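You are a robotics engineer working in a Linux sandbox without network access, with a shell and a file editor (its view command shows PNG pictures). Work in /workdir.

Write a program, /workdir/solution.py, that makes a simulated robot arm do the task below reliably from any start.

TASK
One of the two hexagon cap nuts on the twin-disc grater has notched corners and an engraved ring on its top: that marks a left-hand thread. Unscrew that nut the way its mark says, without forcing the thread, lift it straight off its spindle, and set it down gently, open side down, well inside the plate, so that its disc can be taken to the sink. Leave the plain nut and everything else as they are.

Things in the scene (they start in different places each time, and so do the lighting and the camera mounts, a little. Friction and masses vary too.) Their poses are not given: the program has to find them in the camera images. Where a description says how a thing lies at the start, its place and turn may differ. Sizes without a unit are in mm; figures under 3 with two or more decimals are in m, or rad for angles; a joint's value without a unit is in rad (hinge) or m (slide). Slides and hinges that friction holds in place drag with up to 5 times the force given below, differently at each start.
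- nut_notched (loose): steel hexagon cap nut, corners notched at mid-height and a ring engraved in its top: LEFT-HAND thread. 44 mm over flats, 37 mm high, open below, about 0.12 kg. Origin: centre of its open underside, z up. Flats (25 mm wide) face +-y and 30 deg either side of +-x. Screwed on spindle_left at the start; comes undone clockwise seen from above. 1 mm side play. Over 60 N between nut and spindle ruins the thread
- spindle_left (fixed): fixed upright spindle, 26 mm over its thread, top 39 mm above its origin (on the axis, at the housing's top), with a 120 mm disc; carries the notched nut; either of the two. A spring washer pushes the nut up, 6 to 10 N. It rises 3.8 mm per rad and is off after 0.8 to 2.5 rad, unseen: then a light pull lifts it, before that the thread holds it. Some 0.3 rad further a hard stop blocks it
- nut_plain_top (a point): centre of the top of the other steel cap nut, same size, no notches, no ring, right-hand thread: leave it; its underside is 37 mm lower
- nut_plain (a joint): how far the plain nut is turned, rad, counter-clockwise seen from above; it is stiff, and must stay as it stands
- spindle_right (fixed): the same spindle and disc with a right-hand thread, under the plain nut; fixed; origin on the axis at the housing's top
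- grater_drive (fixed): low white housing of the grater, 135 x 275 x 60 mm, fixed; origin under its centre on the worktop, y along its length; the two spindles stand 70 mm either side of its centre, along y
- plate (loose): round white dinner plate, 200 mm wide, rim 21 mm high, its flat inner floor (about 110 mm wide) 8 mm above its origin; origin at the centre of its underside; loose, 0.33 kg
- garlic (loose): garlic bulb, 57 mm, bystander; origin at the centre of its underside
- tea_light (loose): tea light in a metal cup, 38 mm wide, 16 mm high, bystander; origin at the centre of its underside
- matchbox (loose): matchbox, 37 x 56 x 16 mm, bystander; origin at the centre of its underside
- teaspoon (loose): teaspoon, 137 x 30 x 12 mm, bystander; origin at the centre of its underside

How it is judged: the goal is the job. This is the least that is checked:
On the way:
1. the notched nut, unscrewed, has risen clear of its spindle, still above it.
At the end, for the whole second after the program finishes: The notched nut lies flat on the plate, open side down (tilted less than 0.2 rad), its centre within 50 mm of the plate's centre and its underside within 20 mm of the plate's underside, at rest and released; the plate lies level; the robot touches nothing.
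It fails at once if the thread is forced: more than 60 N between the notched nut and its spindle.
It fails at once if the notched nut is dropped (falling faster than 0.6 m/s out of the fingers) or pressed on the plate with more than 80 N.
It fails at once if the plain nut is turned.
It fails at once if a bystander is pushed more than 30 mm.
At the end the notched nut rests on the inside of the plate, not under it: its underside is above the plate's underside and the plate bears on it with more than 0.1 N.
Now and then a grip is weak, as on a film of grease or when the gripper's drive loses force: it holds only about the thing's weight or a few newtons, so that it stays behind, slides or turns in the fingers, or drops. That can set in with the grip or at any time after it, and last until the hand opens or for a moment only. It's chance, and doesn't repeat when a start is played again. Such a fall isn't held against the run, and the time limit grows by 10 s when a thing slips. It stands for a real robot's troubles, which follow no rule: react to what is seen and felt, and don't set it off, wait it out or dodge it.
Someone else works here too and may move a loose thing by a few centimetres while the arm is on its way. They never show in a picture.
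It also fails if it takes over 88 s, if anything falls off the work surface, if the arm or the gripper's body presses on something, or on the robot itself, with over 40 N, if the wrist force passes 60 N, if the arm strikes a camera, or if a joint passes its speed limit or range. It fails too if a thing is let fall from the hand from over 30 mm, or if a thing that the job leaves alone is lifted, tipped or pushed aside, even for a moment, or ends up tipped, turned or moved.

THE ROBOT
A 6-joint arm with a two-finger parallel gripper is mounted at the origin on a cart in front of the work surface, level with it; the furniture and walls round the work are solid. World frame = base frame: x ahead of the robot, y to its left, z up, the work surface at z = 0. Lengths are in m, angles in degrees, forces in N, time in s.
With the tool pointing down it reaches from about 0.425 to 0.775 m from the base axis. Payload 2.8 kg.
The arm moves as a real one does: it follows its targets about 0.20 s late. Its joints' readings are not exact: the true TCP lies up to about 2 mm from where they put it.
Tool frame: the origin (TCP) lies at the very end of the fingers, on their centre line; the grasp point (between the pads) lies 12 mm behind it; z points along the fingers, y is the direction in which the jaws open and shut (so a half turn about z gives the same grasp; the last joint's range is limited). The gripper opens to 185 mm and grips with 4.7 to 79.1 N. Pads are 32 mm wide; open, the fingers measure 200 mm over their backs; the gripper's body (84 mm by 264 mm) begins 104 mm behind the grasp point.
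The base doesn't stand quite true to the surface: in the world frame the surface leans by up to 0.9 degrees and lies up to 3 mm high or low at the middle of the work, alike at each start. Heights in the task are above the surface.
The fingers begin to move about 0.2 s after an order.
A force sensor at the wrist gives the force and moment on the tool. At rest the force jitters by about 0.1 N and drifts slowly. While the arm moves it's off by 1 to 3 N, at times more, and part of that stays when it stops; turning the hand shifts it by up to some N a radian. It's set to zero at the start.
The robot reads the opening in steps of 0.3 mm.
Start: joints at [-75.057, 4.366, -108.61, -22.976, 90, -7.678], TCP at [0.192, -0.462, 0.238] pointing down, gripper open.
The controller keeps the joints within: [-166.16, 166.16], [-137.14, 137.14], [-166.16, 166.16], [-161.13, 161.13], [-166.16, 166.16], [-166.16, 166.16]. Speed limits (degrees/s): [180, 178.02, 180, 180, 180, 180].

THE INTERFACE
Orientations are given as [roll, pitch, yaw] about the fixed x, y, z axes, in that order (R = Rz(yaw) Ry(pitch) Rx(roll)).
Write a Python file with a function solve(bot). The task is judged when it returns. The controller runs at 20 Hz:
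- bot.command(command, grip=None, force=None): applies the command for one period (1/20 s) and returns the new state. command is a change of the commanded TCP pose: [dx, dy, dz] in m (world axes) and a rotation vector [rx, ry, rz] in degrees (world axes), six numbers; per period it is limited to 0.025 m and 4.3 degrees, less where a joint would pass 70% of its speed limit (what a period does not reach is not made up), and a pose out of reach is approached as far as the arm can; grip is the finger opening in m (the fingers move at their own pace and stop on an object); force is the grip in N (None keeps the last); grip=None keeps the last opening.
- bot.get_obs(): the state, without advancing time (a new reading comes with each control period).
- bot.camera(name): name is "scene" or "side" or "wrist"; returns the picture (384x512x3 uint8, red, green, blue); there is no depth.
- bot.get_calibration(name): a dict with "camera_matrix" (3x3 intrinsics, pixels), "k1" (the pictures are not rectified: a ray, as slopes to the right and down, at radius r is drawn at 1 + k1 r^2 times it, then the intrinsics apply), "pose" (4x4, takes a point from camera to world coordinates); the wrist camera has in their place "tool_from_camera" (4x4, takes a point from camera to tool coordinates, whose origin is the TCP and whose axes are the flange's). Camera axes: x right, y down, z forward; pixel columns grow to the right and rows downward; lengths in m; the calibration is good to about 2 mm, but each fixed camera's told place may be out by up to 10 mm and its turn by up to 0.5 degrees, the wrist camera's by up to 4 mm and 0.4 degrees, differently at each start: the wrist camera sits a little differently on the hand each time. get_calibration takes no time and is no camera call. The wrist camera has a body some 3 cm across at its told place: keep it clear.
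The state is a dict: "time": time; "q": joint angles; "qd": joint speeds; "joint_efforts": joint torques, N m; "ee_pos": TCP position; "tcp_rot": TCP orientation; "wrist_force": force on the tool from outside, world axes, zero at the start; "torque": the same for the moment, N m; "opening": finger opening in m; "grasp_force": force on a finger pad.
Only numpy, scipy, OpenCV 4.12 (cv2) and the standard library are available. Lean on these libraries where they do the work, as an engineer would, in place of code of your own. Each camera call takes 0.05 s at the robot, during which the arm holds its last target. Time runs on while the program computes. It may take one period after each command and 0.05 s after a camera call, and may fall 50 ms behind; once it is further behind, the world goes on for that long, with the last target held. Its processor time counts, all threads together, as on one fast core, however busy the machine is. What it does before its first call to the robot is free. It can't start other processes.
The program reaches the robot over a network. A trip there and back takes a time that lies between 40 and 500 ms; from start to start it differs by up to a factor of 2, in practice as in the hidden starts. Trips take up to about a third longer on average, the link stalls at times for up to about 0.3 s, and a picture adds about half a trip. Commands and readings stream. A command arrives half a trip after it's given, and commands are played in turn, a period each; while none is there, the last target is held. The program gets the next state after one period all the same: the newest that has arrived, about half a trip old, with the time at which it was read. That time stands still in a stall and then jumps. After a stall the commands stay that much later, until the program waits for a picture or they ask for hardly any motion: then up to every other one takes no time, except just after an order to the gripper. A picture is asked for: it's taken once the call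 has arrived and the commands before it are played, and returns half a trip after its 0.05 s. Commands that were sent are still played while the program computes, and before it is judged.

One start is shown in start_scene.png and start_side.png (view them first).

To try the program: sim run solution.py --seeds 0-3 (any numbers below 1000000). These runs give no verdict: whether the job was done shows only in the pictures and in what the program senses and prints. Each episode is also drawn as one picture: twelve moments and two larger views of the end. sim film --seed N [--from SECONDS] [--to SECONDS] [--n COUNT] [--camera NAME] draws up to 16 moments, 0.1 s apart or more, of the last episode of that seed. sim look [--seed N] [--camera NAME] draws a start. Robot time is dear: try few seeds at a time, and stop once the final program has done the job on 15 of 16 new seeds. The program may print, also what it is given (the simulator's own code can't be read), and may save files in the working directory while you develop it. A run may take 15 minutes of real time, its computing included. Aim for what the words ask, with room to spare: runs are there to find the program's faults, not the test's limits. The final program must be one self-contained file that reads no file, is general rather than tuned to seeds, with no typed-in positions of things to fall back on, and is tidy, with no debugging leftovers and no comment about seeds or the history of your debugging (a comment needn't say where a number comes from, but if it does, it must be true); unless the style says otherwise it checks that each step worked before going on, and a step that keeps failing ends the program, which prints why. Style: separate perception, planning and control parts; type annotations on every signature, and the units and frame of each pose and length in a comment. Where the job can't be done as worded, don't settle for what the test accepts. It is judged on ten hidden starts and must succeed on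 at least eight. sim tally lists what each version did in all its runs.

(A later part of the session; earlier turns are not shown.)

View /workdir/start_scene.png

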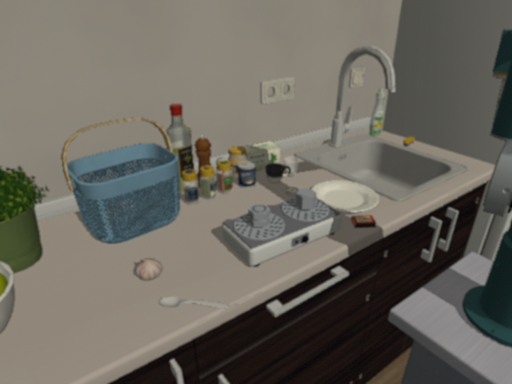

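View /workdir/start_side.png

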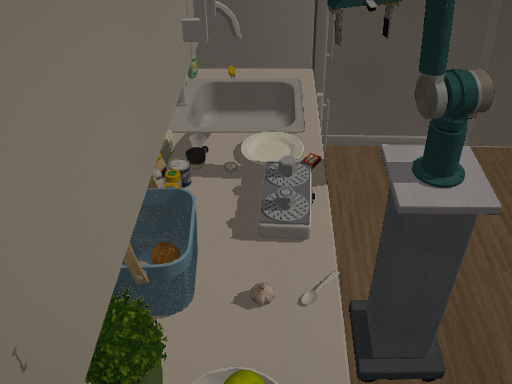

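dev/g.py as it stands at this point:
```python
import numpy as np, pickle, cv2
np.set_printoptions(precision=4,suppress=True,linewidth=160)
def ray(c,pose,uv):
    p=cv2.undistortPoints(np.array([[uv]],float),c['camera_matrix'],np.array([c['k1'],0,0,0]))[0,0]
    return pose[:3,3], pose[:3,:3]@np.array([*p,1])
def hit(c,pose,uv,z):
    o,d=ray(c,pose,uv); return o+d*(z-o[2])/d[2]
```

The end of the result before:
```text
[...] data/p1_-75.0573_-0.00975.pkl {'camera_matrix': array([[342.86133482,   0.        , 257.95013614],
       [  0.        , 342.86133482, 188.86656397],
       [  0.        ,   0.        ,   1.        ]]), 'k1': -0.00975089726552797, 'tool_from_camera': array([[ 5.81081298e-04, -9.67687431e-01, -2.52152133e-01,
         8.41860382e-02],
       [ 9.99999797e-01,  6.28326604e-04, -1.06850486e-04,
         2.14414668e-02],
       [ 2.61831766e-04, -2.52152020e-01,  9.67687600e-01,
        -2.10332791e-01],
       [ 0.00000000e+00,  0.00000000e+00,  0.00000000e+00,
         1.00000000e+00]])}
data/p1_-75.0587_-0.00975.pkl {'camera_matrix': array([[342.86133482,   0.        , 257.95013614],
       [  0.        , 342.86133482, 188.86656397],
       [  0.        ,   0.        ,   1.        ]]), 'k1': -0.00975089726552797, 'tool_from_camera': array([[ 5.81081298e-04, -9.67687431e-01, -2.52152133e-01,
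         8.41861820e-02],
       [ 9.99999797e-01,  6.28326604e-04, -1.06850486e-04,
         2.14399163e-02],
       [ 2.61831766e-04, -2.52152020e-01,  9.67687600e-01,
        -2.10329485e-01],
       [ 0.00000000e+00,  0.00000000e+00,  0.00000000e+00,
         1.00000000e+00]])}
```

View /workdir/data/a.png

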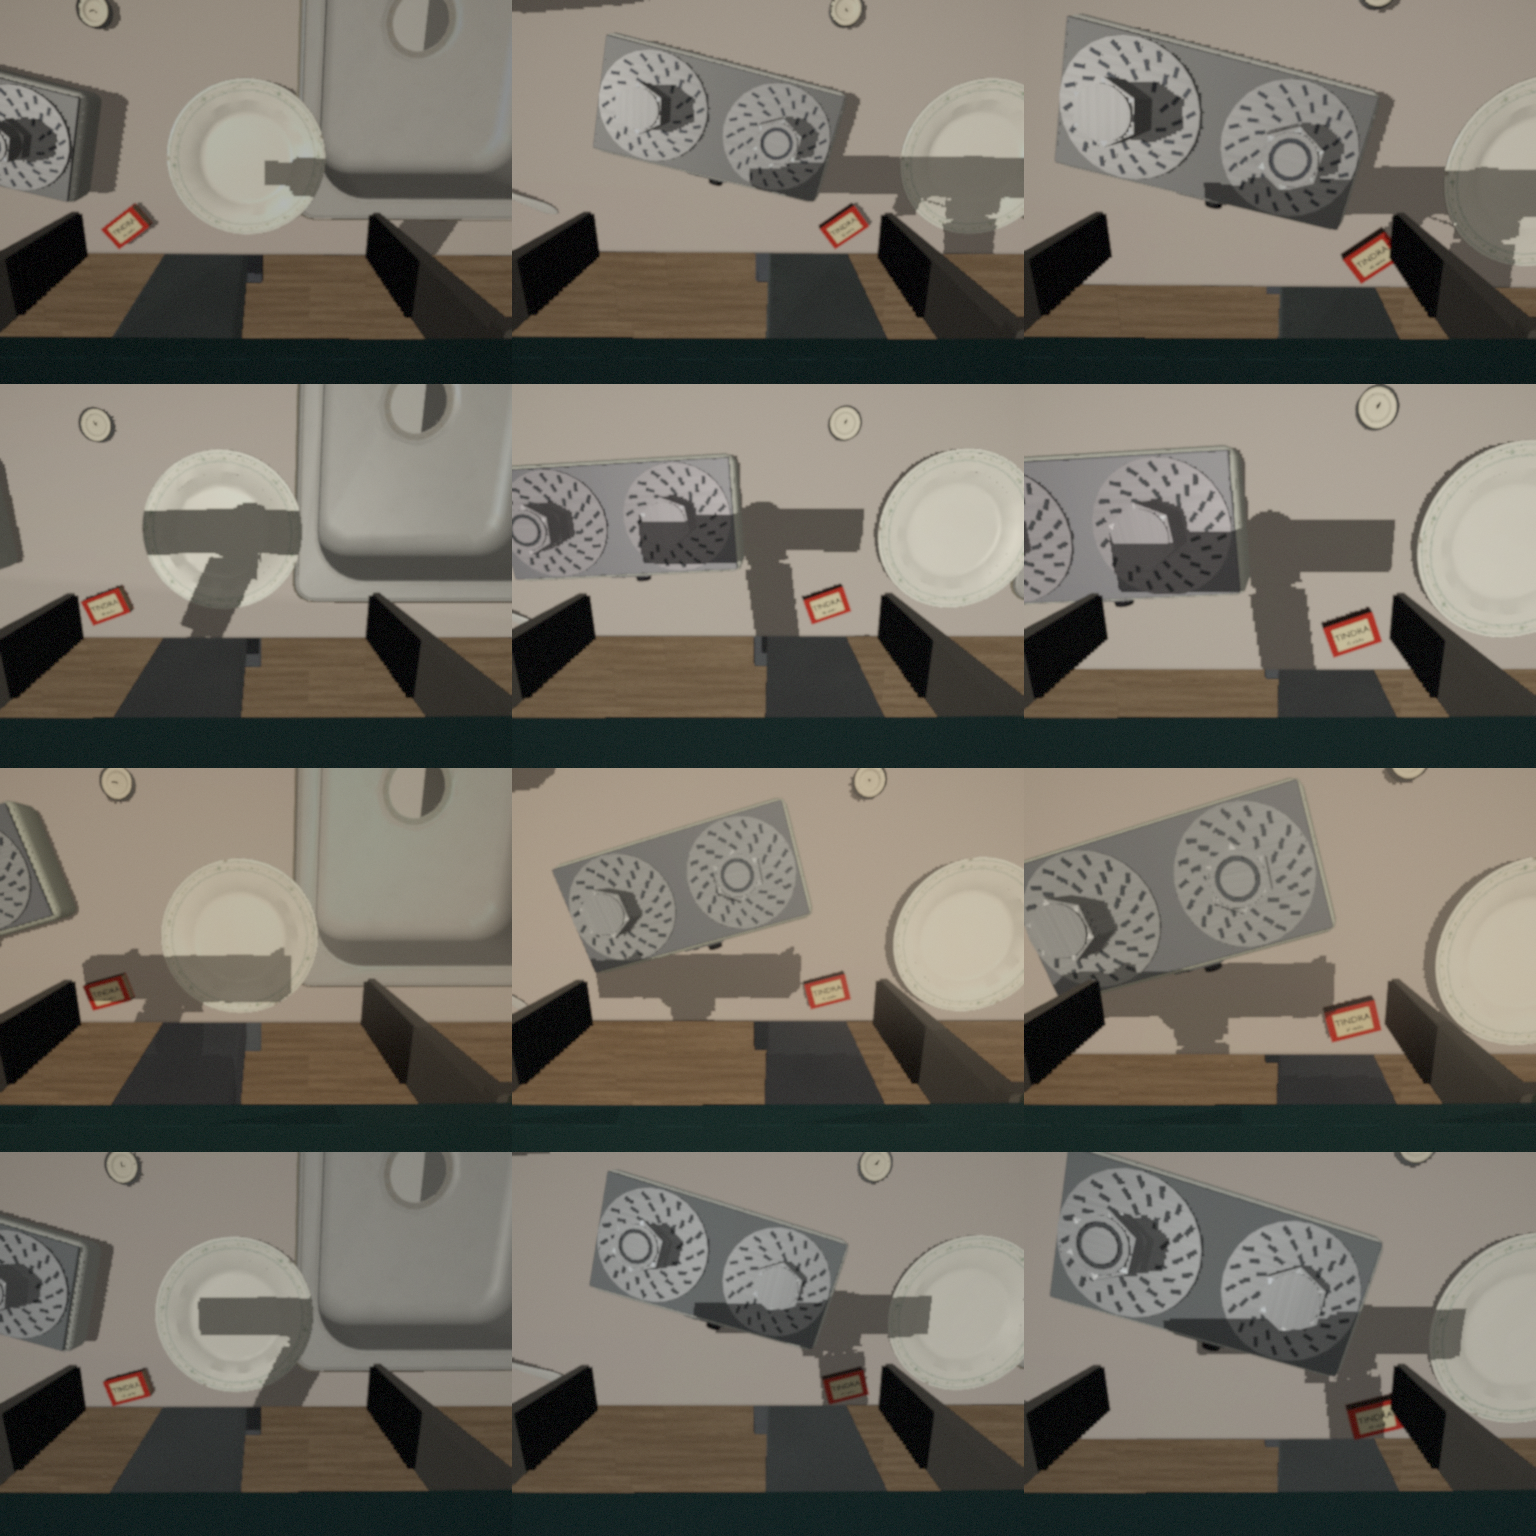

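```bash
cd /workdir; cat >> dev/g.py <<'E'
from scipy.spatial.transform import Rotation as R
def toolpose(o):
    T=np.eye(4);T[:3,:3]=R.from_euler('xyz',o['tcp_rot'],degrees=True).as_matrix();T[:3,3]=o['ee_pos'];return T
def proj(c,pose,P):
    q=(P-pose[:3,3])@pose[:3,:3];n=q[...,:2]/q[...,2:];n=n*(1+c['k1']*(n**2).sum(-1,keepdims=True))
    K=c['camera_matrix'];return n*K[0,0]+K[:2,2]
def ortho(c,pose,im,cx,cy,z,hx,hy,res):
    x=cx+np.arange(hx,-hx,-res);y=cy+np.arange(hy,-hy,-res)
    X,Y=np.meshgrid(x,y,indexing='ij');uv=proj(c,pose,np.stack([X,Y,0*X+z],-1)).astype(np.float32)
    return cv2.remap(im,uv[...,0],uv[...,1],cv2.INTER_CUBIC)
E
python3 - <<'E'
import sys,glob; sys.path.insert(0,'dev')
from g import *
rows=[]
for f in sorted(glob.glob('data/p1_*.pkl')):
    d=pickle.load(open(f,'rb'));r=[]
    for n in ['scene','side']:
        c=d['cal'][n];r.append(ortho(c,c['pose'],d[n],.5,.05,.065,.2,.35,.0014))
    c=d['cal']['wrist'];o,im=d['w'][1];r.append(ortho(c,toolpose(o)@c['tool_from_camera'],im,.5,.05,.065,.2,.35,.0014))
    rows.append(np.hstack(r))
cv2.imwrite('data/a.png',np.vstack(rows)[...,::-1])
rows=[]
for f,uv in zip(sorted(glob.glob('data/p1_*.pkl')),[(1290-1024,159),None,(1237-1024,879-768),(1098-1024,1245-1152)]):
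    if uv is None: continue
    d=pickle.load(open(f,'rb'));c=d['cal']['wrist'];o,im=d['w'][2];T=toolpose(o)@c['tool_from_camera']
    p=hit(c,T,uv,.105);print(p)
    rows.append(ortho(c,T,im,p[0],p[1],.105,.05,.05,.0002))
cv2.imwrite('data/b.png',np.hstack(rows)[...,::-1])
d=pickle.load(open(f,'rb'))
for o,q in d['log'][:56:3]: print(o['time'],o['ee_pos']-q,o['tcp_rot'],o['wrist_force'],o['torque'])
E
```

View /workdir/data/a.png

View /workdir/data/b.png

```text
[0.511  0.1021 0.105 ]
[0.5464 0.141  0.105 ]
[0.5592 0.2411 0.105 ]
0.4167 [-0.0001 -0.     -0.    ] [-179.9866    0.1104  -67.3811] [-0.1164  0.0229 -0.0497] [ 0.0048 -0.004  -0.0088]
0.5667 [-0.0034 -0.0015 -0.    ] [-179.9844    0.1093  -67.377 ] [-0.0497 -0.1507 -0.0565] [-0.0017 -0.0081  0.0037]
0.7083 [-0.0158 -0.0072 -0.    ] [-179.9873    0.0976  -67.366 ] [-0.5654 -0.2785  0.1154] [-0.0198  0.0397 -0.0061]
0.875 [-0.0341 -0.0171  0.0002] [-179.9938    0.0541  -66.3338] [-1.0236 -0.3269 -0.2815] [-0.0276  0.066   0.0042]
1.025 [-0.0538 -0.0311  0.0004] [-179.9977    0.0135  -63.7167] [-0.1984  0.1385 -0.124 ] [-0.0314  0.0908 -0.0077]
1.1667 [-0.0715 -0.0495  0.0007] [179.9894  -0.0562 -59.5138] [-1.2053 -0.5515 -0.6248] [-0.0415  0.0962 -0.0087]
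1.3167 [-0.0795 -0.0683  0.0013] [179.9649  -0.1593 -53.1488] [-3.0198 -0.5918 -0.5928] [-0.054   0.0878  0.0025]
1.4667 [-0.0771 -0.084   0.0022] [179.9269  -0.2989 -45.1624] [-2.0824 -0.7441 -0.3207] [-0.0632  0.0818 -0.0021]
1.6167 [-0.0664 -0.0916  0.0023] [179.9057  -0.3321 -36.1761] [-3.0844  0.2553  0.567 ] [-0.0291  0.0744  0.0079]
1.7667 [-0.0506 -0.0892  0.0025] [179.8763  -0.3727 -26.9743] [-3.5971  0.8283 -0.7678] [-0.0159  0.0855  0.0243]
1.9167 [-0.034  -0.0764  0.0027] [179.8482  -0.4055 -18.3572] [-2.9588 -0.8228  0.3926] [0.0104 0.0911 0.0404]
2.075 [-0.0186 -0.0541  0.003 ] [179.8217  -0.4331 -10.69  ] [-4.3571 -0.9547 -0.2956] [0.0252 0.1176 0.0393]
2.2167 [-0.0088 -0.0333  0.0032] [179.8016  -0.4524  -5.5702] [-5.6136 -1.6791  0.1166] [0.021  0.152  0.0488]
2.3667 [-0.002  -0.0142  0.0031] [179.8004  -0.4421  -2.1458] [-5.4965 -1.311  -0.2776] [0.0263 0.1547 0.0571]
2.5167 [-0.0001 -0.0045  0.0018] [179.8852  -0.2454  -0.607 ] [-5.6021 -1.9606 -0.2656] [-0.0084  0.1745  0.0538]
2.6667 [ 0.0001 -0.0019  0.0012] [179.9228  -0.1605  -0.177 ] [-5.4961 -2.205  -0.1647] [-0.0596  0.1906  0.0476]
2.8167 [ 0.0001 -0.0013  0.001 ] [179.9407  -0.1247  -0.0831] [-5.4472 -2.3988 -0.1682] [-0.0643  0.1812  0.0459]
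2.9667 [ 0.     -0.001   0.0009] [179.9469  -0.1089  -0.0426] [-5.505  -2.2745  0.0924] [-0.0598  0.1849  0.0374]
3.3083 [ 0.0001 -0.0006  0.0008] [179.9806  -0.1102  -0.0074] [-5.448  -2.3744 -0.2147] [-0.0727  0.1826  0.0378]
```

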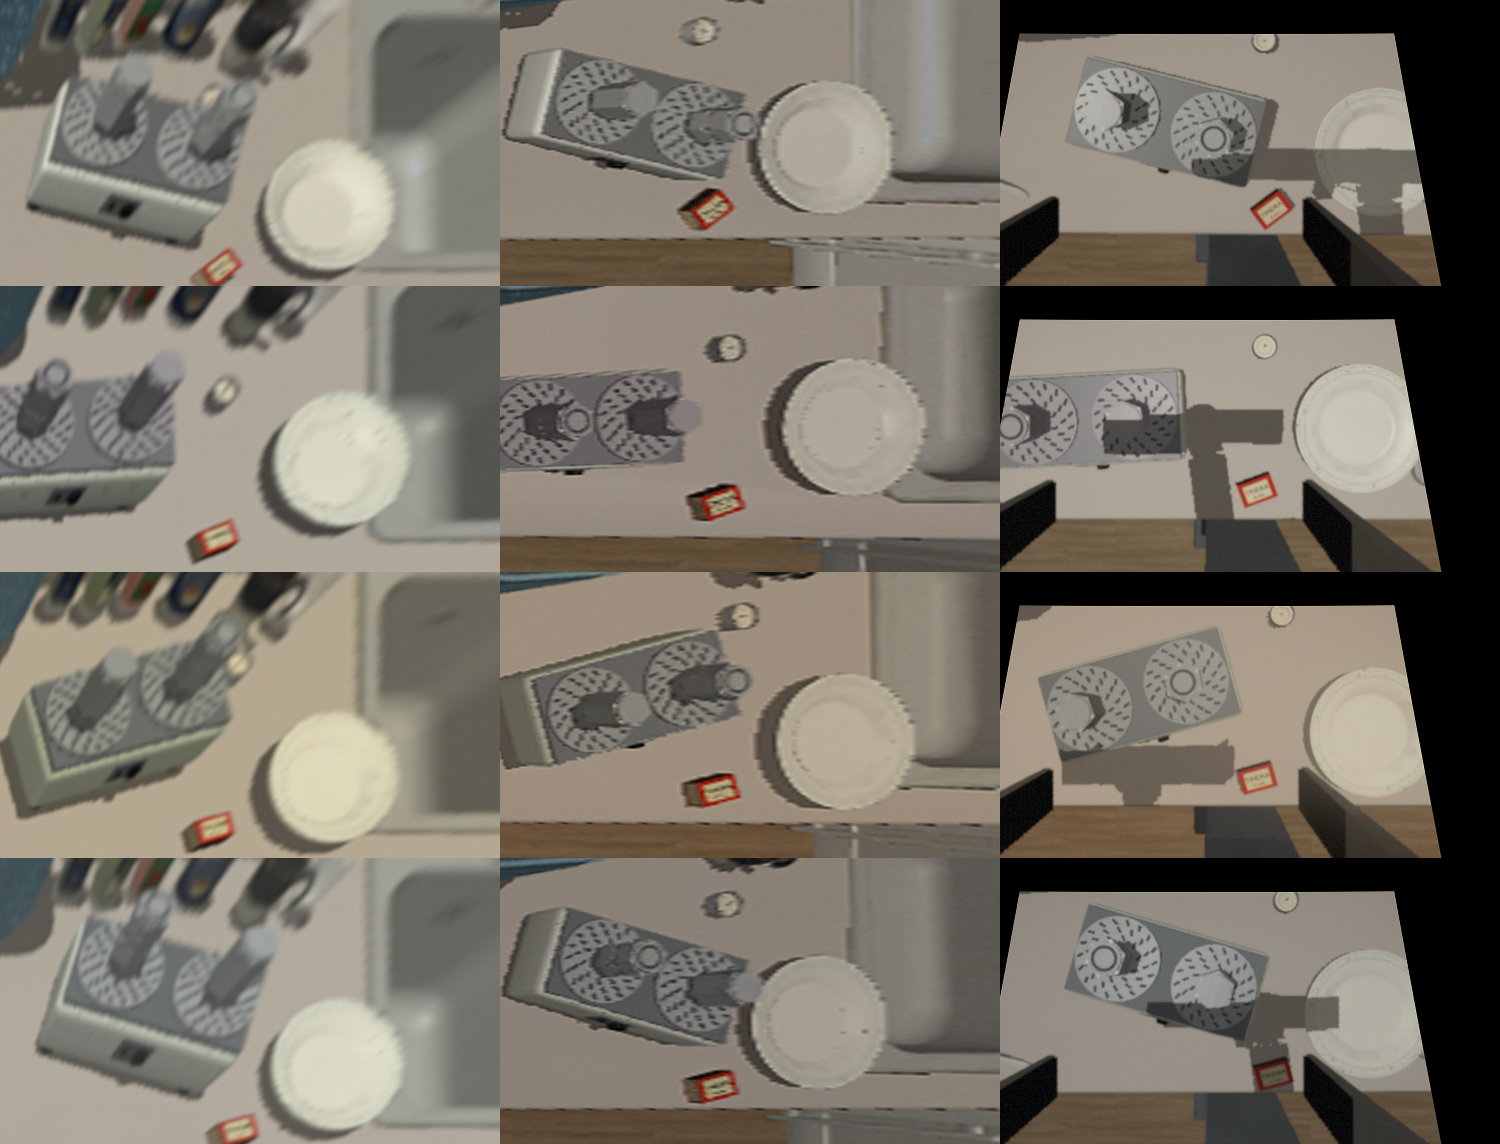

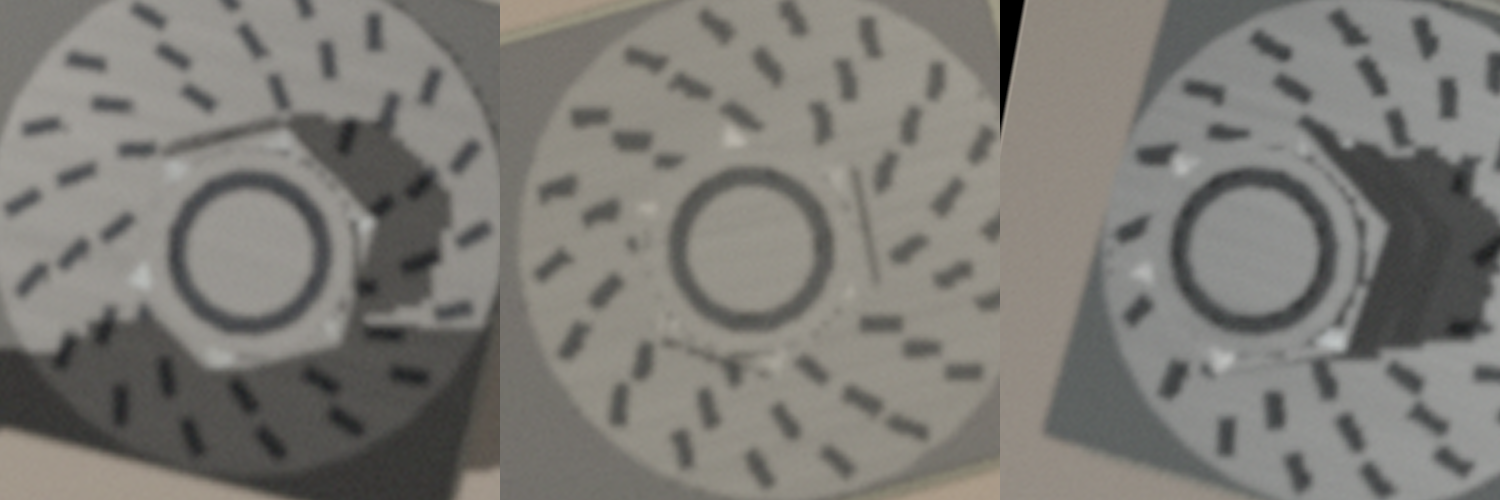

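```bash
cd /workdir; cat > dev/a_head.py <<'E'
"""Unscrew the left-hand (ringed) cap nut of the grater and set it on the plate.

Units: m, rad, N, s, unless a name or comment says otherwise.
Frames: "world" is the robot's base frame; "tool" has its origin at the TCP, z along the fingers.
The tool always points down, so its pose is a world position and a yaw about world z.
"""
from __future__ import annotations

from collections import deque
from dataclasses import dataclass
from typing import Any, Callable

import cv2
import numpy as np
from scipy.optimize import least_squares
from scipy.spatial.transform import Rotation

cv2.setNumThreads(1)
Array = np.ndarray

# Sizes of the things, m.
NUT_HEIGHT = 0.037
NUT_FLATS = 0.044
RING_RADIUS = 0.015         # middle of the engraved ring
DISC_RADIUS = 0.060
SPINDLE_SPACING = 0.140
PLATE_RADIUS = 0.100
THREAD_LEAD = 0.0038        # m per rad
# Heights above the work surface, m.
DISC_Z = 0.065
NUT_TOP_Z = 0.105           # top of a nut that is screwed on
SPINDLE_TOP_Z = 0.099
PLATE_RIM_Z = 0.021
PLATE_FLOOR_Z = 0.008


class StepFailed(Exception):
    """A step cannot be completed; the message says why."""


E
cat > dev/b_perc.py <<'E'
# ======================================================================================
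# Perception
# ======================================================================================

@dataclass
class View:
    """A picture and the camera that took it."""
    image: Array    # RGB
    matrix: Array   # 3x3 intrinsics, pixels
    k1: float       # radial distortion
    pose: Array     # 4x4, world from camera, m

    def sample(self, points: Array) -> tuple[Array, Array]:
        """Log colour at an (h, w, 3) grid of world points (m), and which of them are in view."""
        cam = (points - self.pose[:3, 3]) @ self.pose[:3, :3]
        slope = cam[..., :2] / np.maximum(cam[..., 2:], 1e-3)
        r2 = (slope ** 2).sum(-1, keepdims=True)
        uv = slope * (1 + self.k1 * r2) * np.diag(self.matrix)[:2] + self.matrix[:2, 2]
        rows, cols = self.image.shape[:2]
        seen = (r2[..., 0] < 1.2) & np.all((uv >= 1) & (uv <= (cols - 2, rows - 2)), axis=-1)
        colour = cv2.remap(self.image.astype(np.float32), uv.astype(np.float32), None,
                           cv2.INTER_LINEAR, borderMode=cv2.BORDER_REPLICATE)
        return np.log(colour + 8.0), seen


@dataclass
class Grid:
    """A square raster on a level plane; rows run along world x, columns along world y."""
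    centre: Array   # world xyz, m
    half: float     # half the side, m
    step: float     # m per cell

    def points(self) -> Array:
        """World xyz (m) of every cell."""
        n = round(self.half / self.step)
        ticks = np.arange(-n, n + 1) * self.step
        dx, dy = np.meshgrid(ticks, ticks, indexing="ij")
        return self.centre + np.stack([dx, dy, np.zeros_like(dx)], axis=-1)

    def peak(self, score: Array) -> tuple[Array, float]:
        """World xyz (m) of the best cell, and its score."""
        cell = np.unravel_index(np.argmax(score), score.shape)
        offset = (np.array(cell) - score.shape[0] // 2) * self.step
        return self.centre + np.append(offset, 0.0), float(score[cell])


def level_direction(angle: Array | float) -> Array:
    """World unit vectors in the level plane, `angle` rad counter-clockwise from x."""
    return np.stack([np.cos(angle), np.sin(angle), np.zeros_like(angle)], axis=-1)


def circle_kernel(radius: float, width: float) -> tuple[Array, Array]:
    """Unit-sum weights on a circle (radius and width in cells) and each cell's bearing (rad)."""
    n = int(radius + 3 * width) + 1
    row, col = np.mgrid[-n:n + 1, -n:n + 1].astype(np.float32)
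    weight = np.exp(-0.5 * ((np.hypot(row, col) - radius) / width) ** 2)
    return weight / weight.sum(), np.arctan2(col, row)


def outline_score(view: View, grid: Grid, radius: float) -> Array:
    """For each cell, how much of a circle of `radius` m about it is drawn as an edge (up to 1)."""
    colour, seen = view.sample(grid.points())
    colour = cv2.GaussianBlur(colour, (0, 0), 0.8)
    # Hue edges survive in shadow and where a thing is as bright as the worktop.
    layers = np.dstack([colour.mean(-1), 4 * (colour[..., 1] - colour[..., 0])])
    gx = cv2.Sobel(layers, cv2.CV_32F, 0, 1, scale=1 / 8)
    gy = cv2.Sobel(layers, cv2.CV_32F, 1, 0, scale=1 / 8)
    gain = (seen / ((gx ** 2 + gy ** 2).sum(-1) + 0.02 ** 2)).astype(np.float32)
    weight, bearing = circle_kernel(radius / grid.step, 1.0)
    pairs = (((gx ** 2 - gy ** 2).sum(-1), np.cos(2 * bearing)),
             ((2 * gx * gy).sum(-1), np.sin(2 * bearing)))
    return sum(cv2.filter2D(edges * gain, -1, weight * phase, borderType=cv2.BORDER_CONSTANT)
               for edges, phase in pairs)


def find_spindles(views: list[View], near: Array, half: float) -> tuple[Array, float]:
    """World xyz (m) of the two discs' centres, within `half` m of world xy `near`, and a score."""
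    grid = Grid(np.array([near[0], near[1], DISC_Z]), half, 0.003)
    spread = np.ones((3, 3), np.uint8)  # the cameras disagree by some mm
    score = np.mean([cv2.dilate(outline_score(v, grid, DISC_RADIUS), spread) for v in views], 0)
    best_pair, best_score = np.zeros((2, 3)), -np.inf
    for angle in np.arange(0, np.pi, 0.03):
        span = SPINDLE_SPACING * level_direction(angle)
        shift = np.array([[1, 0, -span[1] / grid.step], [0, 1, -span[0] / grid.step]])
        first, value = grid.peak(np.minimum(score, cv2.warpAffine(score, shift, score.shape)))
        if value > best_score:
            best_pair, best_score = np.array([first, first + span]), value
    return best_pair, best_score


def find_plate(views: list[View], near: Array, half: float) -> tuple[Array, float]:
    """World xyz (m) of the centre of the plate's rim, within `half` m of `near`, and a score."""
    grid = Grid(np.array([near[0], near[1], PLATE_RIM_Z]), half + PLATE_RADIUS, 0.0025)
    spread = np.ones((3, 3), np.uint8)
    scores = [outline_score(v, grid, PLATE_RADIUS - 0.001) for v in views]
    if len(views) > 1:
        scores = [cv2.dilate(s, spread) for s in scores]
    return grid.peak(np.mean(scores, axis=0))


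@dataclass
class Ring:
    """The engraved ring as one picture shows it."""
    centre: Array   # world xyz, m; its depth comes from its size in the picture
    eye: Array      # world xyz of the camera, m

    def at_height(self, z: float) -> Array:
        """World xyz (m) where the line of sight to the ring's centre meets height `z` (m)."""
        ray = self.centre - self.eye
        return self.eye + ray * (z - self.eye[2]) / ray[2]


def fit_ring(view: View, guess: Array) -> Ring | None:
    """Fit a dark level ring near world xyz `guess` (m); None unless it runs nearly all round."""
    spokes = level_direction(np.linspace(0, 2 * np.pi, 72, endpoint=False))
    radii = np.linspace(0.55, 1.45, 55) * RING_RADIUS
    flank = 10  # samples from the middle of the groove to the metal beside it
    eye, centre = view.pose[:3, 3], guess
    for _ in range(3):
        colour, seen = view.sample(centre + spokes[:, None] * radii[:, None])
        profile = cv2.GaussianBlur(colour.mean(-1), (0, 0), 2.0, sigmaY=0.01)
        inner, outer = profile[:, :-2 * flank], profile[:, 2 * flank:]
        depth = np.minimum(inner, outer) - profile[:, flank:-flank]
        found = (depth.max(1) > 0.08) & seen.all(1)
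        if found.mean() < 0.6:
            return None
        weight = np.maximum(depth - 0.5 * depth.max(1, keepdims=True), 0)[found]
        points = spokes[found, :2] * (weight @ radii[flank:-flank] / weight.sum(1))[:, None]
        fit = least_squares(lambda c: np.linalg.norm(points - c[:2], axis=1) - c[2],
                            [0, 0, RING_RADIUS], loss="cauchy", f_scale=0.0003)
        centre = eye + (centre + np.append(fit.x[:2], 0) - eye) * RING_RADIUS / fit.x[2]
    if np.sum(np.abs(fit.fun) < 0.0007) < 0.75 * len(spokes):
        return None
    return Ring(centre, eye)


def find_ring(view: View, near: Array, half: float) -> Ring | None:
    """Search for the ring within `half` m of world xyz `near` (m), at about that height."""
    grid = Grid(near, half + 1.5 * RING_RADIUS, 0.001)
    colour, seen = view.sample(grid.points())
    grey = cv2.GaussianBlur(colour.mean(-1), (0, 0), 0.7)
    groove = cv2.morphologyEx(grey, cv2.MORPH_BLACKHAT,
                              cv2.getStructuringElement(cv2.MORPH_ELLIPSE, (7, 7)))
    groove = np.minimum(groove, 0.25) * seen
    cells = RING_RADIUS / grid.step
    score = sum(sign * cv2.filter2D(groove, -1, circle_kernel(radius, 1.0)[0],
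                                    borderType=cv2.BORDER_CONSTANT)
                for sign, radius in ((1, cells), (-1, 0.6 * cells)))
    for _ in range(4):
        guess, _ = grid.peak(score)
        ring = fit_ring(view, guess)
        if ring is not None and abs(ring.centre[2] - near[2]) < 0.035:
            return ring
        score[np.linalg.norm(grid.points() - guess, axis=-1) < 0.008] = -np.inf
    return None


FLAT_ANGLES = np.radians(np.arange(0.0, 60.0, 0.5))  # candidate bearings of a flat's normal


def hexagon_score(view: View, ring: Ring) -> Array:
    """How well a hexagon round the ring fits the picture, for each of FLAT_ANGLES."""
    bearings = (FLAT_ANGLES[:, None] + np.arange(6) * np.pi / 3).ravel()
    normal, tangent = level_direction(bearings), level_direction(bearings + np.pi / 2)
    along = np.linspace(-0.0105, 0.0105, 15)[:, None] * tangent[:, None]
    shoulder = ring.centre - (0, 0, 0.002)  # the flats begin below the top's chamfer
    across = NUT_FLATS / 2 + np.arange(-3, 4) * 0.0005
    lines = np.array([view.sample(shoulder + d * normal[:, None] + along)[0].mean(-1)
                      for d in across])
    step = np.tanh((lines[2:] - lines[:-2]) / 0.1)
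    edges = np.abs(step.mean(-1)).max(0)
    # The chamfered corners catch the light.
    corner = level_direction(bearings + np.pi / 6)[:, None] * np.array([[0.0225], [0.0235]])
    glint = view.sample(shoulder + corner)[0].mean((1, 2))
    top = np.median(view.sample(ring.centre + 0.008 * normal[:, None])[0].mean(-1))
    corners = np.clip((glint - top) / 0.2, 0, 1)
    return (edges + 0.5 * corners).reshape(-1, 6).mean(1)


def flat_bearing(sightings: list[tuple[View, Ring]]) -> float:
    """World bearing (rad, modulo 60 degrees) of the normal of one of the nut's flats."""
    score = sum(hexagon_score(view, ring) for view, ring in sightings)
    weight = np.maximum(score - (0.3 * score.min() + 0.7 * score.max()), 0)
    return float(np.angle(weight @ np.exp(6j * FLAT_ANGLES)) / 6)


E
cat > dev/t1.py <<'E'
import sys,glob,time; sys.path.insert(0,'dev')
from g import *
exec(open('dev/a_head.py').read()+open('dev/b_perc.py').read())
for f in sorted(glob.glob('data/p1_*.pkl')):
    d=pickle.load(open(f,'rb'));print(f)
    V=[View(d[n],d['cal'][n]['camera_matrix'],d['cal'][n]['k1'],d['cal'][n]['pose']) for n in ['scene','side']]
    t=time.time();sp,s=find_spindles(V,np.array([.55,0]),.6);print(sp.ravel(),s,time.time()-t)
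    for v in V: print('   ',find_spindles([v],np.array([.55,0]),.6)[0].ravel(),find_spindles([v],np.array([.55,0]),.6)[1],find_plate([v],np.array([.55,0]),.55))
    t=time.time();pl=find_plate(V,np.array([.55,0]),.55);print(pl,time.time()-t)
    c=d['cal']['wrist'];W=[View(im,c['camera_matrix'],c['k1'],toolpose(o)@c['tool_from_camera']) for o,im in d['w']]
    print('w plate',find_plate(W[:1],pl[0],.08),'sp',find_spindles(W[1:2],sp.mean(0),.18))
    for w in W[1:]:
      for p in sp:
        t=time.time();r=find_ring(w,np.array([*p[:2],NUT_TOP_Z]),.03)
        if r: print(r.centre,r.at_height(.105),np.degrees(flat_bearing([(w,r)])),time.time()-t)
        else: print(None)
E
python3 dev/t1.py
```

```text
data/p1_-75.0555_-0.00975.pkl
[0.499  0.129  0.065  0.5575 0.2562 0.065 ] 0.35436779260635376 0.5254426002502441
    [0.493  0.12   0.065  0.5318 0.2545 0.065 ] 0.5087876319885254 (array([ 0.465, -0.13 ,  0.021]), 0.7990010976791382)
    [0.523  0.123  0.065  0.5618 0.2575 0.065 ] 0.40726757049560547 (array([ 0.495 , -0.1275,  0.021 ]), 0.7526968717575073)
(array([ 0.47  , -0.1275,  0.021 ]), 0.5241725444793701) 0.6233317852020264
w plate (array([ 0.48 , -0.155,  0.021]), 0.756148099899292) sp (array([[0.5102, 0.0996, 0.065 ],
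       [0.549 , 0.2341, 0.065 ]]), 0.5666229724884033)
[0.5097 0.102  0.0929] [0.5112 0.1022 0.105 ] 15.026094976752459 0.08649277687072754
None
[0.5093 0.1021 0.098 ] [0.5105 0.1023 0.105 ] 14.030518931541884 0.0558629035949707
None
data/p1_-75.0568_-0.00975.pkl
[0.508  0.213  0.065  0.5053 0.353  0.065 ] 0.3077975809574127 0.6999027729034424
    [0.508  0.216  0.065  0.5053 0.356  0.065 ] 0.39638984203338623 (array([ 0.515 , -0.1525,  0.021 ]), 0.7888635396957397)
    [ 0.103  -0.042   0.065   0.0473  0.0864  0.065 ] 0.38285043835639954 (array([ 0.505 , -0.1675,  0.021 ]), 0.6445021629333496)
(array([ 0.5125, -0.155 ,  0.021 ]), 0.617505669593811) 1.0649335384368896
w plate (array([ 0.495 , -0.1275,  0.021 ]), 0.7024575471878052) sp (array([[0.5157, 0.211 , 0.065 ],
       [0.5088, 0.3508, 0.065 ]]), 0.2987424433231354)
None
None
None
None
data/p1_-75.0573_-0.00975.pkl
[0.541  0.141  0.065  0.5092 0.2773 0.065 ] 0.415274441242218 0.3574836254119873
    [0.538  0.141  0.065  0.5062 0.2773 0.065 ] 0.512757420539856 (array([ 0.465, -0.14 ,  0.021]), 0.8162707090377808)
    [ 0.106  -0.033   0.065   0.0503  0.0954  0.065 ] 0.36460602283477783 (array([ 0.4625, -0.155 ,  0.021 ]), 0.7277449369430542)
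(array([ 0.465, -0.15 ,  0.021]), 0.6672919988632202) 0.791914701461792
w plate (array([ 0.465 , -0.1475,  0.021 ]), 0.7166523933410645) sp (array([[0.5431, 0.1372, 0.065 ],
       [0.5154, 0.2744, 0.065 ]]), 0.45908239483833313)
[0.5468 0.1419 0.0933] [0.547  0.1408 0.105 ] -18.1095475991861 0.04346609115600586
None
[0.5465 0.1417 0.0987] [0.5466 0.1409 0.105 ] -19.63931949081011 0.051230430603027344
None
data/p1_-75.0587_-0.00975.pkl
[0.514  0.12   0.065  0.5608 0.2519 0.065 ] 0.2786276936531067 0.4182572364807129
    [0.508  0.096  0.065  0.5508 0.2293 0.065 ] 0.4977780282497406 (array([ 0.465, -0.145,  0.021]), 0.8099885582923889)
    [0.514  0.12   0.065  0.5608 0.2519 0.065 ] 0.3891621232032776 (array([ 0.47 , -0.12 ,  0.021]), 0.7422422766685486)
(array([ 0.4675, -0.1225,  0.021 ]), 0.580215334892273) 0.44084763526916504
w plate (array([ 0.4725, -0.14  ,  0.021 ]), 0.7734153270721436) sp (array([[0.5164, 0.102 , 0.065 ],
       [0.5632, 0.2339, 0.065 ]]), 0.5614562034606934)
None
[0.5595 0.2429 0.0968] [0.5594 0.2398 0.105 ] 10.453655875344776 0.04655718803405762
None
[0.5592 0.2421 0.1021] [0.5591 0.2406 0.105 ] 10.28433580284111 0.03661227226257324
```

```bash
cd /workdir; python3 - <<'E'
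s=open('dev/b_perc.py').read()
a=s.index('def find_spindles');b=s.index('@dataclass\nclass Ring')
s=s[:a]+'''def agreed_peak(grid: Grid, scores: list[Array]) -> tuple[Array, float]:
    """World xyz (m) of the peak that all cameras show, each a little apart, and its score."""
    slack = np.ones((2 * round(0.015 / grid.step) + 1,) * 2, np.uint8)
    agreed = np.mean([cv2.dilate(score, slack) for score in scores], axis=0)
    return grid.peak(0.8 * agreed + 0.2 * np.mean(scores, axis=0))


def within_reach(grid: Grid) -> Array:
    """The cells that lie about where the tool can work."""
    radius = np.linalg.norm(grid.points()[..., :2], axis=-1)
    return (radius > REACH[0] - 0.08) & (radius < REACH[1] + 0.05)


def find_spindles(views: list[View], near: Array, half: float) -> tuple[Array, float]:
    """World xyz (m) of the two discs' centres, within `half` m of world xy `near`, and a score."""
    grid = Grid(np.array([near[0], near[1], DISC_Z]), half, 0.003)
    usable = within_reach(grid)
    discs = [outline_score(view, grid, DISC_RADIUS) * usable for view in views]
    best_pair, best_score = np.zeros((2, 3)), -np.inf
    for angle in np.arange(0, np.pi, 0.03):
        span = SPINDLE_SPACING * level_direction(angle)
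        shift = np.array([[1, 0, -span[1] / grid.step], [0, 1, -span[0] / grid.step]])
        pairs = [np.minimum(disc, cv2.warpAffine(disc, shift, disc.shape)) for disc in discs]
        first, score = agreed_peak(grid, pairs)
        if score > best_score:
            best_pair, best_score = np.array([first, first + span]), score
    return best_pair, best_score


def find_plate(views: list[View], near: Array, half: float) -> tuple[Array, float]:
    """World xyz (m) of the centre of the plate's rim, within `half` m of `near`, and a score."""
    grid = Grid(np.array([near[0], near[1], PLATE_RIM_Z]), half + PLATE_RADIUS, 0.0025)
    usable = within_reach(grid)
    return agreed_peak(grid, [outline_score(view, grid, PLATE_RADIUS) * usable for view in views])


'''+s[b:]
open('dev/b_perc.py','w').write(s)
s=open('dev/a_head.py').read()
s=s.replace('''PLATE_FLOOR_Z = 0.008
''','''PLATE_FLOOR_Z = 0.008
# The robot.
PERIOD = 0.05               # s per command
REACH = (0.425, 0.775)      # m from the base axis, tool pointing down
''')
open('dev/a_head.py','w').write(s)
E
python3 dev/t1.py | grep -v None | grep -A1 -E "pkl|^\(arr" 
cat > dev/c_ctl.py <<'E'
class Arm:
    """Streams pose targets to the robot and keeps its newest state."""

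    def __init__(self, bot: Any) -> None:
        self.bot = bot
        self.state = bot.get_obs()
        self.target = np.array(self.state["ee_pos"], float)     # commanded TCP, world, m
        self.yaw = float(np.radians(self.state["tcp_rot"][2]))  # commanded yaw, world, rad

    @property
    def time(self) -> float:
        return float(self.state["time"])

    @property
    def position(self) -> Array:
        return np.array(self.state["ee_pos"], float)

    @property
    def force(self) -> Array:
        return np.array(self.state["wrist_force"], float)

    def tool_pose(self) -> Array:
        pose = np.eye(4)
        pose[:3, :3] = Rotation.from_euler("xyz", self.state["tcp_rot"], degrees=True).as_matrix()
        pose[:3, 3] = self.position
        return pose

    def step(self, shift=(0, 0, 0), turn: float = 0.0, grip=None, force=None) -> None:
        self.target = self.target + shift
        self.yaw += turn
        self.state = self.bot.command([*shift, 0.0, 0.0, np.degrees(turn)], grip, force)

    def wait(self, seconds):
        for _ in range(round(seconds/PERIOD)): self.step()

    def move(self, goal, yaw=None, speed=0.3):
        yaw = self.yaw if yaw is None else yaw
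        start = np.array([np.hypot(*self.target[:2]), np.arctan2(self.target[1], self.target[0]), self.target[2], self.yaw])
        end = np.array([np.hypot(*goal[:2]), np.arctan2(goal[1], goal[0]), goal[2], yaw])
        seconds = max(0.4, 1.6*np.linalg.norm(goal-self.target)/speed, abs(yaw-self.yaw)/0.75)
        n=int(np.ceil(seconds/PERIOD))
        for i in range(1,n+1):
            r,a,z,y = start+(end-start)*(1-np.cos(np.pi*i/n))/2
            self.step(np.array([r*np.cos(a),r*np.sin(a),z])-self.target, y-self.yaw)

    def view(self,name):
        image=self.bot.camera(name); self.state=self.bot.get_obs()
        c=self.bot.get_calibration(name)
        pose=self.tool_pose()@c['tool_from_camera'] if name=='wrist' else c['pose']
        return View(image,np.array(c['camera_matrix']),c['k1'],np.array(pose))
E
cat > dev/log.py <<'E'

import pickle, time as _t
_solve=solve
class _Bot:
    def __init__(s,b): s.b=b; s.log=[]; s.pics=[]; s.cal={n:b.get_calibration(n) for n in ['scene','side','wrist']}
    def command(s,c,grip=None,force=None):
        o=s.b.command(c,grip,force); s.log.append((np.array(c,float),grip,force,o)); return o
    def get_obs(s): return s.b.get_obs()
    def get_calibration(s,n): return s.b.get_calibration(n)
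    def camera(s,n):
        im=s.b.camera(n); s.pics.append((n,im,s.b.get_obs(),len(s.log))); return im
def solve(bot):
    np.set_printoptions(precision=4,suppress=True,linewidth=160)
    b=_Bot(bot); o0=bot.get_obs()
    try: _solve(b)
    finally:
        name='/workdir/data/run_%s.pkl'%('%.3f_%.3f'%tuple(b.cal['scene']['pose'][:2,3]*1000))
        print(name); pickle.dump(dict(log=b.log,pics=b.pics,cal=b.cal,o0=o0),open(name,'wb'))
E
cat > dev/e1.py <<'E'

def solve(bot):
    arm=Arm(bot)
    V=[arm.view('scene'),arm.view('side')]
    sp,s=find_spindles(V,np.array([.55,0]),.6);print(sp,s)
    mid=sp.mean(0); az=np.arctan2(mid[1],mid[0])
    arm.move(np.array([mid[0],mid[1],.21]),az,.45);arm.wait(.7)
    v=arm.view('wrist'); sp,s=find_spindles([v],mid,.18);print(sp,s)
    rings=[find_ring(v,np.array([*p[:2],NUT_TOP_Z]),.02) for p in sp]
    r=[r for r in rings if r][0]; p=r.at_height(NUT_TOP_Z); fb=flat_bearing([(v,r)]);print(p,np.degrees(fb))
    az=np.arctan2(p[1],p[0])
    # jaw axis is tool y: yaw+-90 deg must be a flat normal
    yaw=fb+np.pi/2; yaw+=np.round((az+1.3-yaw)/(np.pi/3))*np.pi/3
    S=[];A=[];b=[]
    arm.step(grip=.085)
    for y in [yaw-np.pi*.8,yaw-np.pi*.4,yaw]:
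        arm.move(np.array([p[0],p[1],.135]),y);arm.wait(.8)
        v=arm.view('wrist');r=find_ring(v,p,.015);S.append((v,r))
        print(r.centre,r.at_height(NUT_TOP_Z),np.degrees(flat_bearing([(v,r)])),arm.force,arm.position-arm.target)
        A.append(np.hstack([np.eye(2),arm.tool_pose()[:2,:2]]));b.append(r.at_height(NUT_TOP_Z)[:2])
    x=np.linalg.lstsq(np.vstack(A),np.hstack(b),rcond=None)[0];print(x,np.vstack(A)@x-np.hstack(b))
    fb=flat_bearing(S);y2=fb+np.pi/2; yaw=y2+np.round((yaw-y2)/(np.pi/3))*np.pi/3
    goal=np.array([x[0],x[1],.081])
    arm.move(goal,yaw,.08);arm.wait(.8);print('err',arm.position-goal)
    arm.move(arm.target+goal-arm.position);arm.wait(.8);print('err',arm.position-goal)
    arm.view('wrist')
    f0=arm.force;t0=arm.state['torque'][2];print('grip',arm.time,len(bot.log))
    arm.step(grip=.03,force=15);arm.wait(1.5)
    print(arm.force-f0,arm.state['opening'],arm.state['grasp_force'])
    arm.step(force=35);arm.wait(1)
    print(arm.force-f0,arm.state['opening'],arm.state['grasp_force'])
    arm.view('wrist')
    z0=arm.position[2];y0=arm.yaw
    for i in range(500):
        f=arm.force-f0;tz=arm.state['torque'][2]-t0
        v=np.clip(0.0002*(f+np.array([0,0,6.])),-.003,.003)
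        v[:2]=0.0002*np.sign(f[:2])*np.maximum(abs(f[:2])-4,0)
        w=.15 if i>40 else 0
        v[2]+=w*THREAD_LEAD
        arm.step(v*PERIOD,-w*PERIOD)
        turned=y0-arm.yaw
        if abs(tz)>.7 or np.linalg.norm(f)>30 or arm.position[2]-z0-turned*THREAD_LEAD>.005 or turned>2.8: break
    print('stop',turned,f,tz,arm.position[2]-z0)
    arm.wait(1);arm.view('wrist')
    for i in range(160):
        f=arm.force-f0
        if np.linalg.norm(f)>15: print('held');break
        arm.step([0,0,.00025])
    arm.wait(1);arm.view('wrist')
E
cat dev/a_head.py dev/b_perc.py dev/c_ctl.py dev/e1.py dev/log.py > dev/run.py; sim run dev/run.py --seeds 0
```

```text
data/p1_-75.0555_-0.00975.pkl
[0.508  0.135  0.065  0.5427 0.2706 0.065 ] 0.38466811180114746 1.3393688201904297
--
(array([ 0.48  , -0.1225,  0.021 ]), 0.668289840221405) 1.0129601955413818
w plate (array([ 0.48 , -0.155,  0.021]), 0.7766823768615723) sp (array([[0.5134, 0.1008, 0.065 ],
--
data/p1_-75.0568_-0.00975.pkl
[0.514  0.216  0.065  0.5071 0.3558 0.065 ] 0.29586634039878845 0.8743326663970947
--
(array([ 0.515 , -0.1525,  0.021 ]), 0.7147730588912964) 0.32527828216552734
w plate (array([ 0.495 , -0.1275,  0.021 ]), 0.7376497387886047) sp (array([[0.5166, 0.2109, 0.065 ],
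--
data/p1_-75.0573_-0.00975.pkl
[0.544  0.141  0.065  0.5081 0.2763 0.065 ] 0.41480642557144165 0.5530695915222168
--
(array([ 0.4625, -0.1525,  0.021 ]), 0.728115975856781) 0.551358699798584
w plate (array([ 0.465 , -0.1475,  0.021 ]), 0.750016450881958) sp (array([[0.5471, 0.1397, 0.065 ],
--
data/p1_-75.0587_-0.00975.pkl
[0.505  0.108  0.065  0.5438 0.2425 0.065 ] 0.37926891446113586 0.6647086143493652
--
(array([ 0.47  , -0.1275,  0.021 ]), 0.6947463750839233) 0.455463171005249
w plate (array([ 0.4725, -0.14  ,  0.021 ]), 0.8045141696929932) sp (array([[0.5214, 0.1003, 0.065 ],
seed 0: ran (35.38 s, 0.57 s of it while the program computed)
  peaks (forces smoothed over 0.04 s; joint_speed as a share of its limit): {'wrist_N': 21.93, 'joint_speed': 0.38}
  printed:
    [[0.505  0.108  0.065 ]
     [0.5438 0.2425 0.065 ]] 0.37926891446113586
    [[0.5184 0.1003 0.065 ]
     [0.5612 0.2336 0.065 ]] 0.3659480810165405
    [0.5576 0.237  0.105 ] 10.711039066270562
    [0.5575 0.2391 0.1033] [0.5578 0.2386 0.105 ] 12.660596923428685 [-2.2265  0.0762  0.0152] [ 0.0001 -0.0005  0.0008]
    [0.5546 0.2328 0.0996] [0.5566 0.2334 0.105 ] 7.808481137236101 [-6.4529 -4.8874  0.0185] [ 0.0001 -0.0005  0.0008]
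    [0.561  0.2291 0.1015] [0.561  0.2305 0.105 ] 10.230937514760654 [ -3.0244 -10.319    0.0503] [ 0.0001 -0.0005  0.0008]
    [ 0.5608  0.2351 -0.0045 -0.0006] [ 0. -0. -0. -0.  0.  0.]
    err [ 0.0002 -0.0004  0.0008]
    err [ 0.0001 -0.0004 -0.0001]
    grip 15.525 274
    [ 0.9772 -1.4003  0.2308] 0.043991999999999996 14.995830453699455
    [-0.4092 -1.1281  0.6265] 0.043991999999999996 34.98912718612701
    stop 1.6125000000000032 [12.1732  5.7056 -3.9914] 0.1253188259795036 0.011133410947385722
    held
    /workdir/data/run_-122.319_657.102.pkl
seed 0 drawn, picture: /workdir/pics/film_6_0.png
1 run
```

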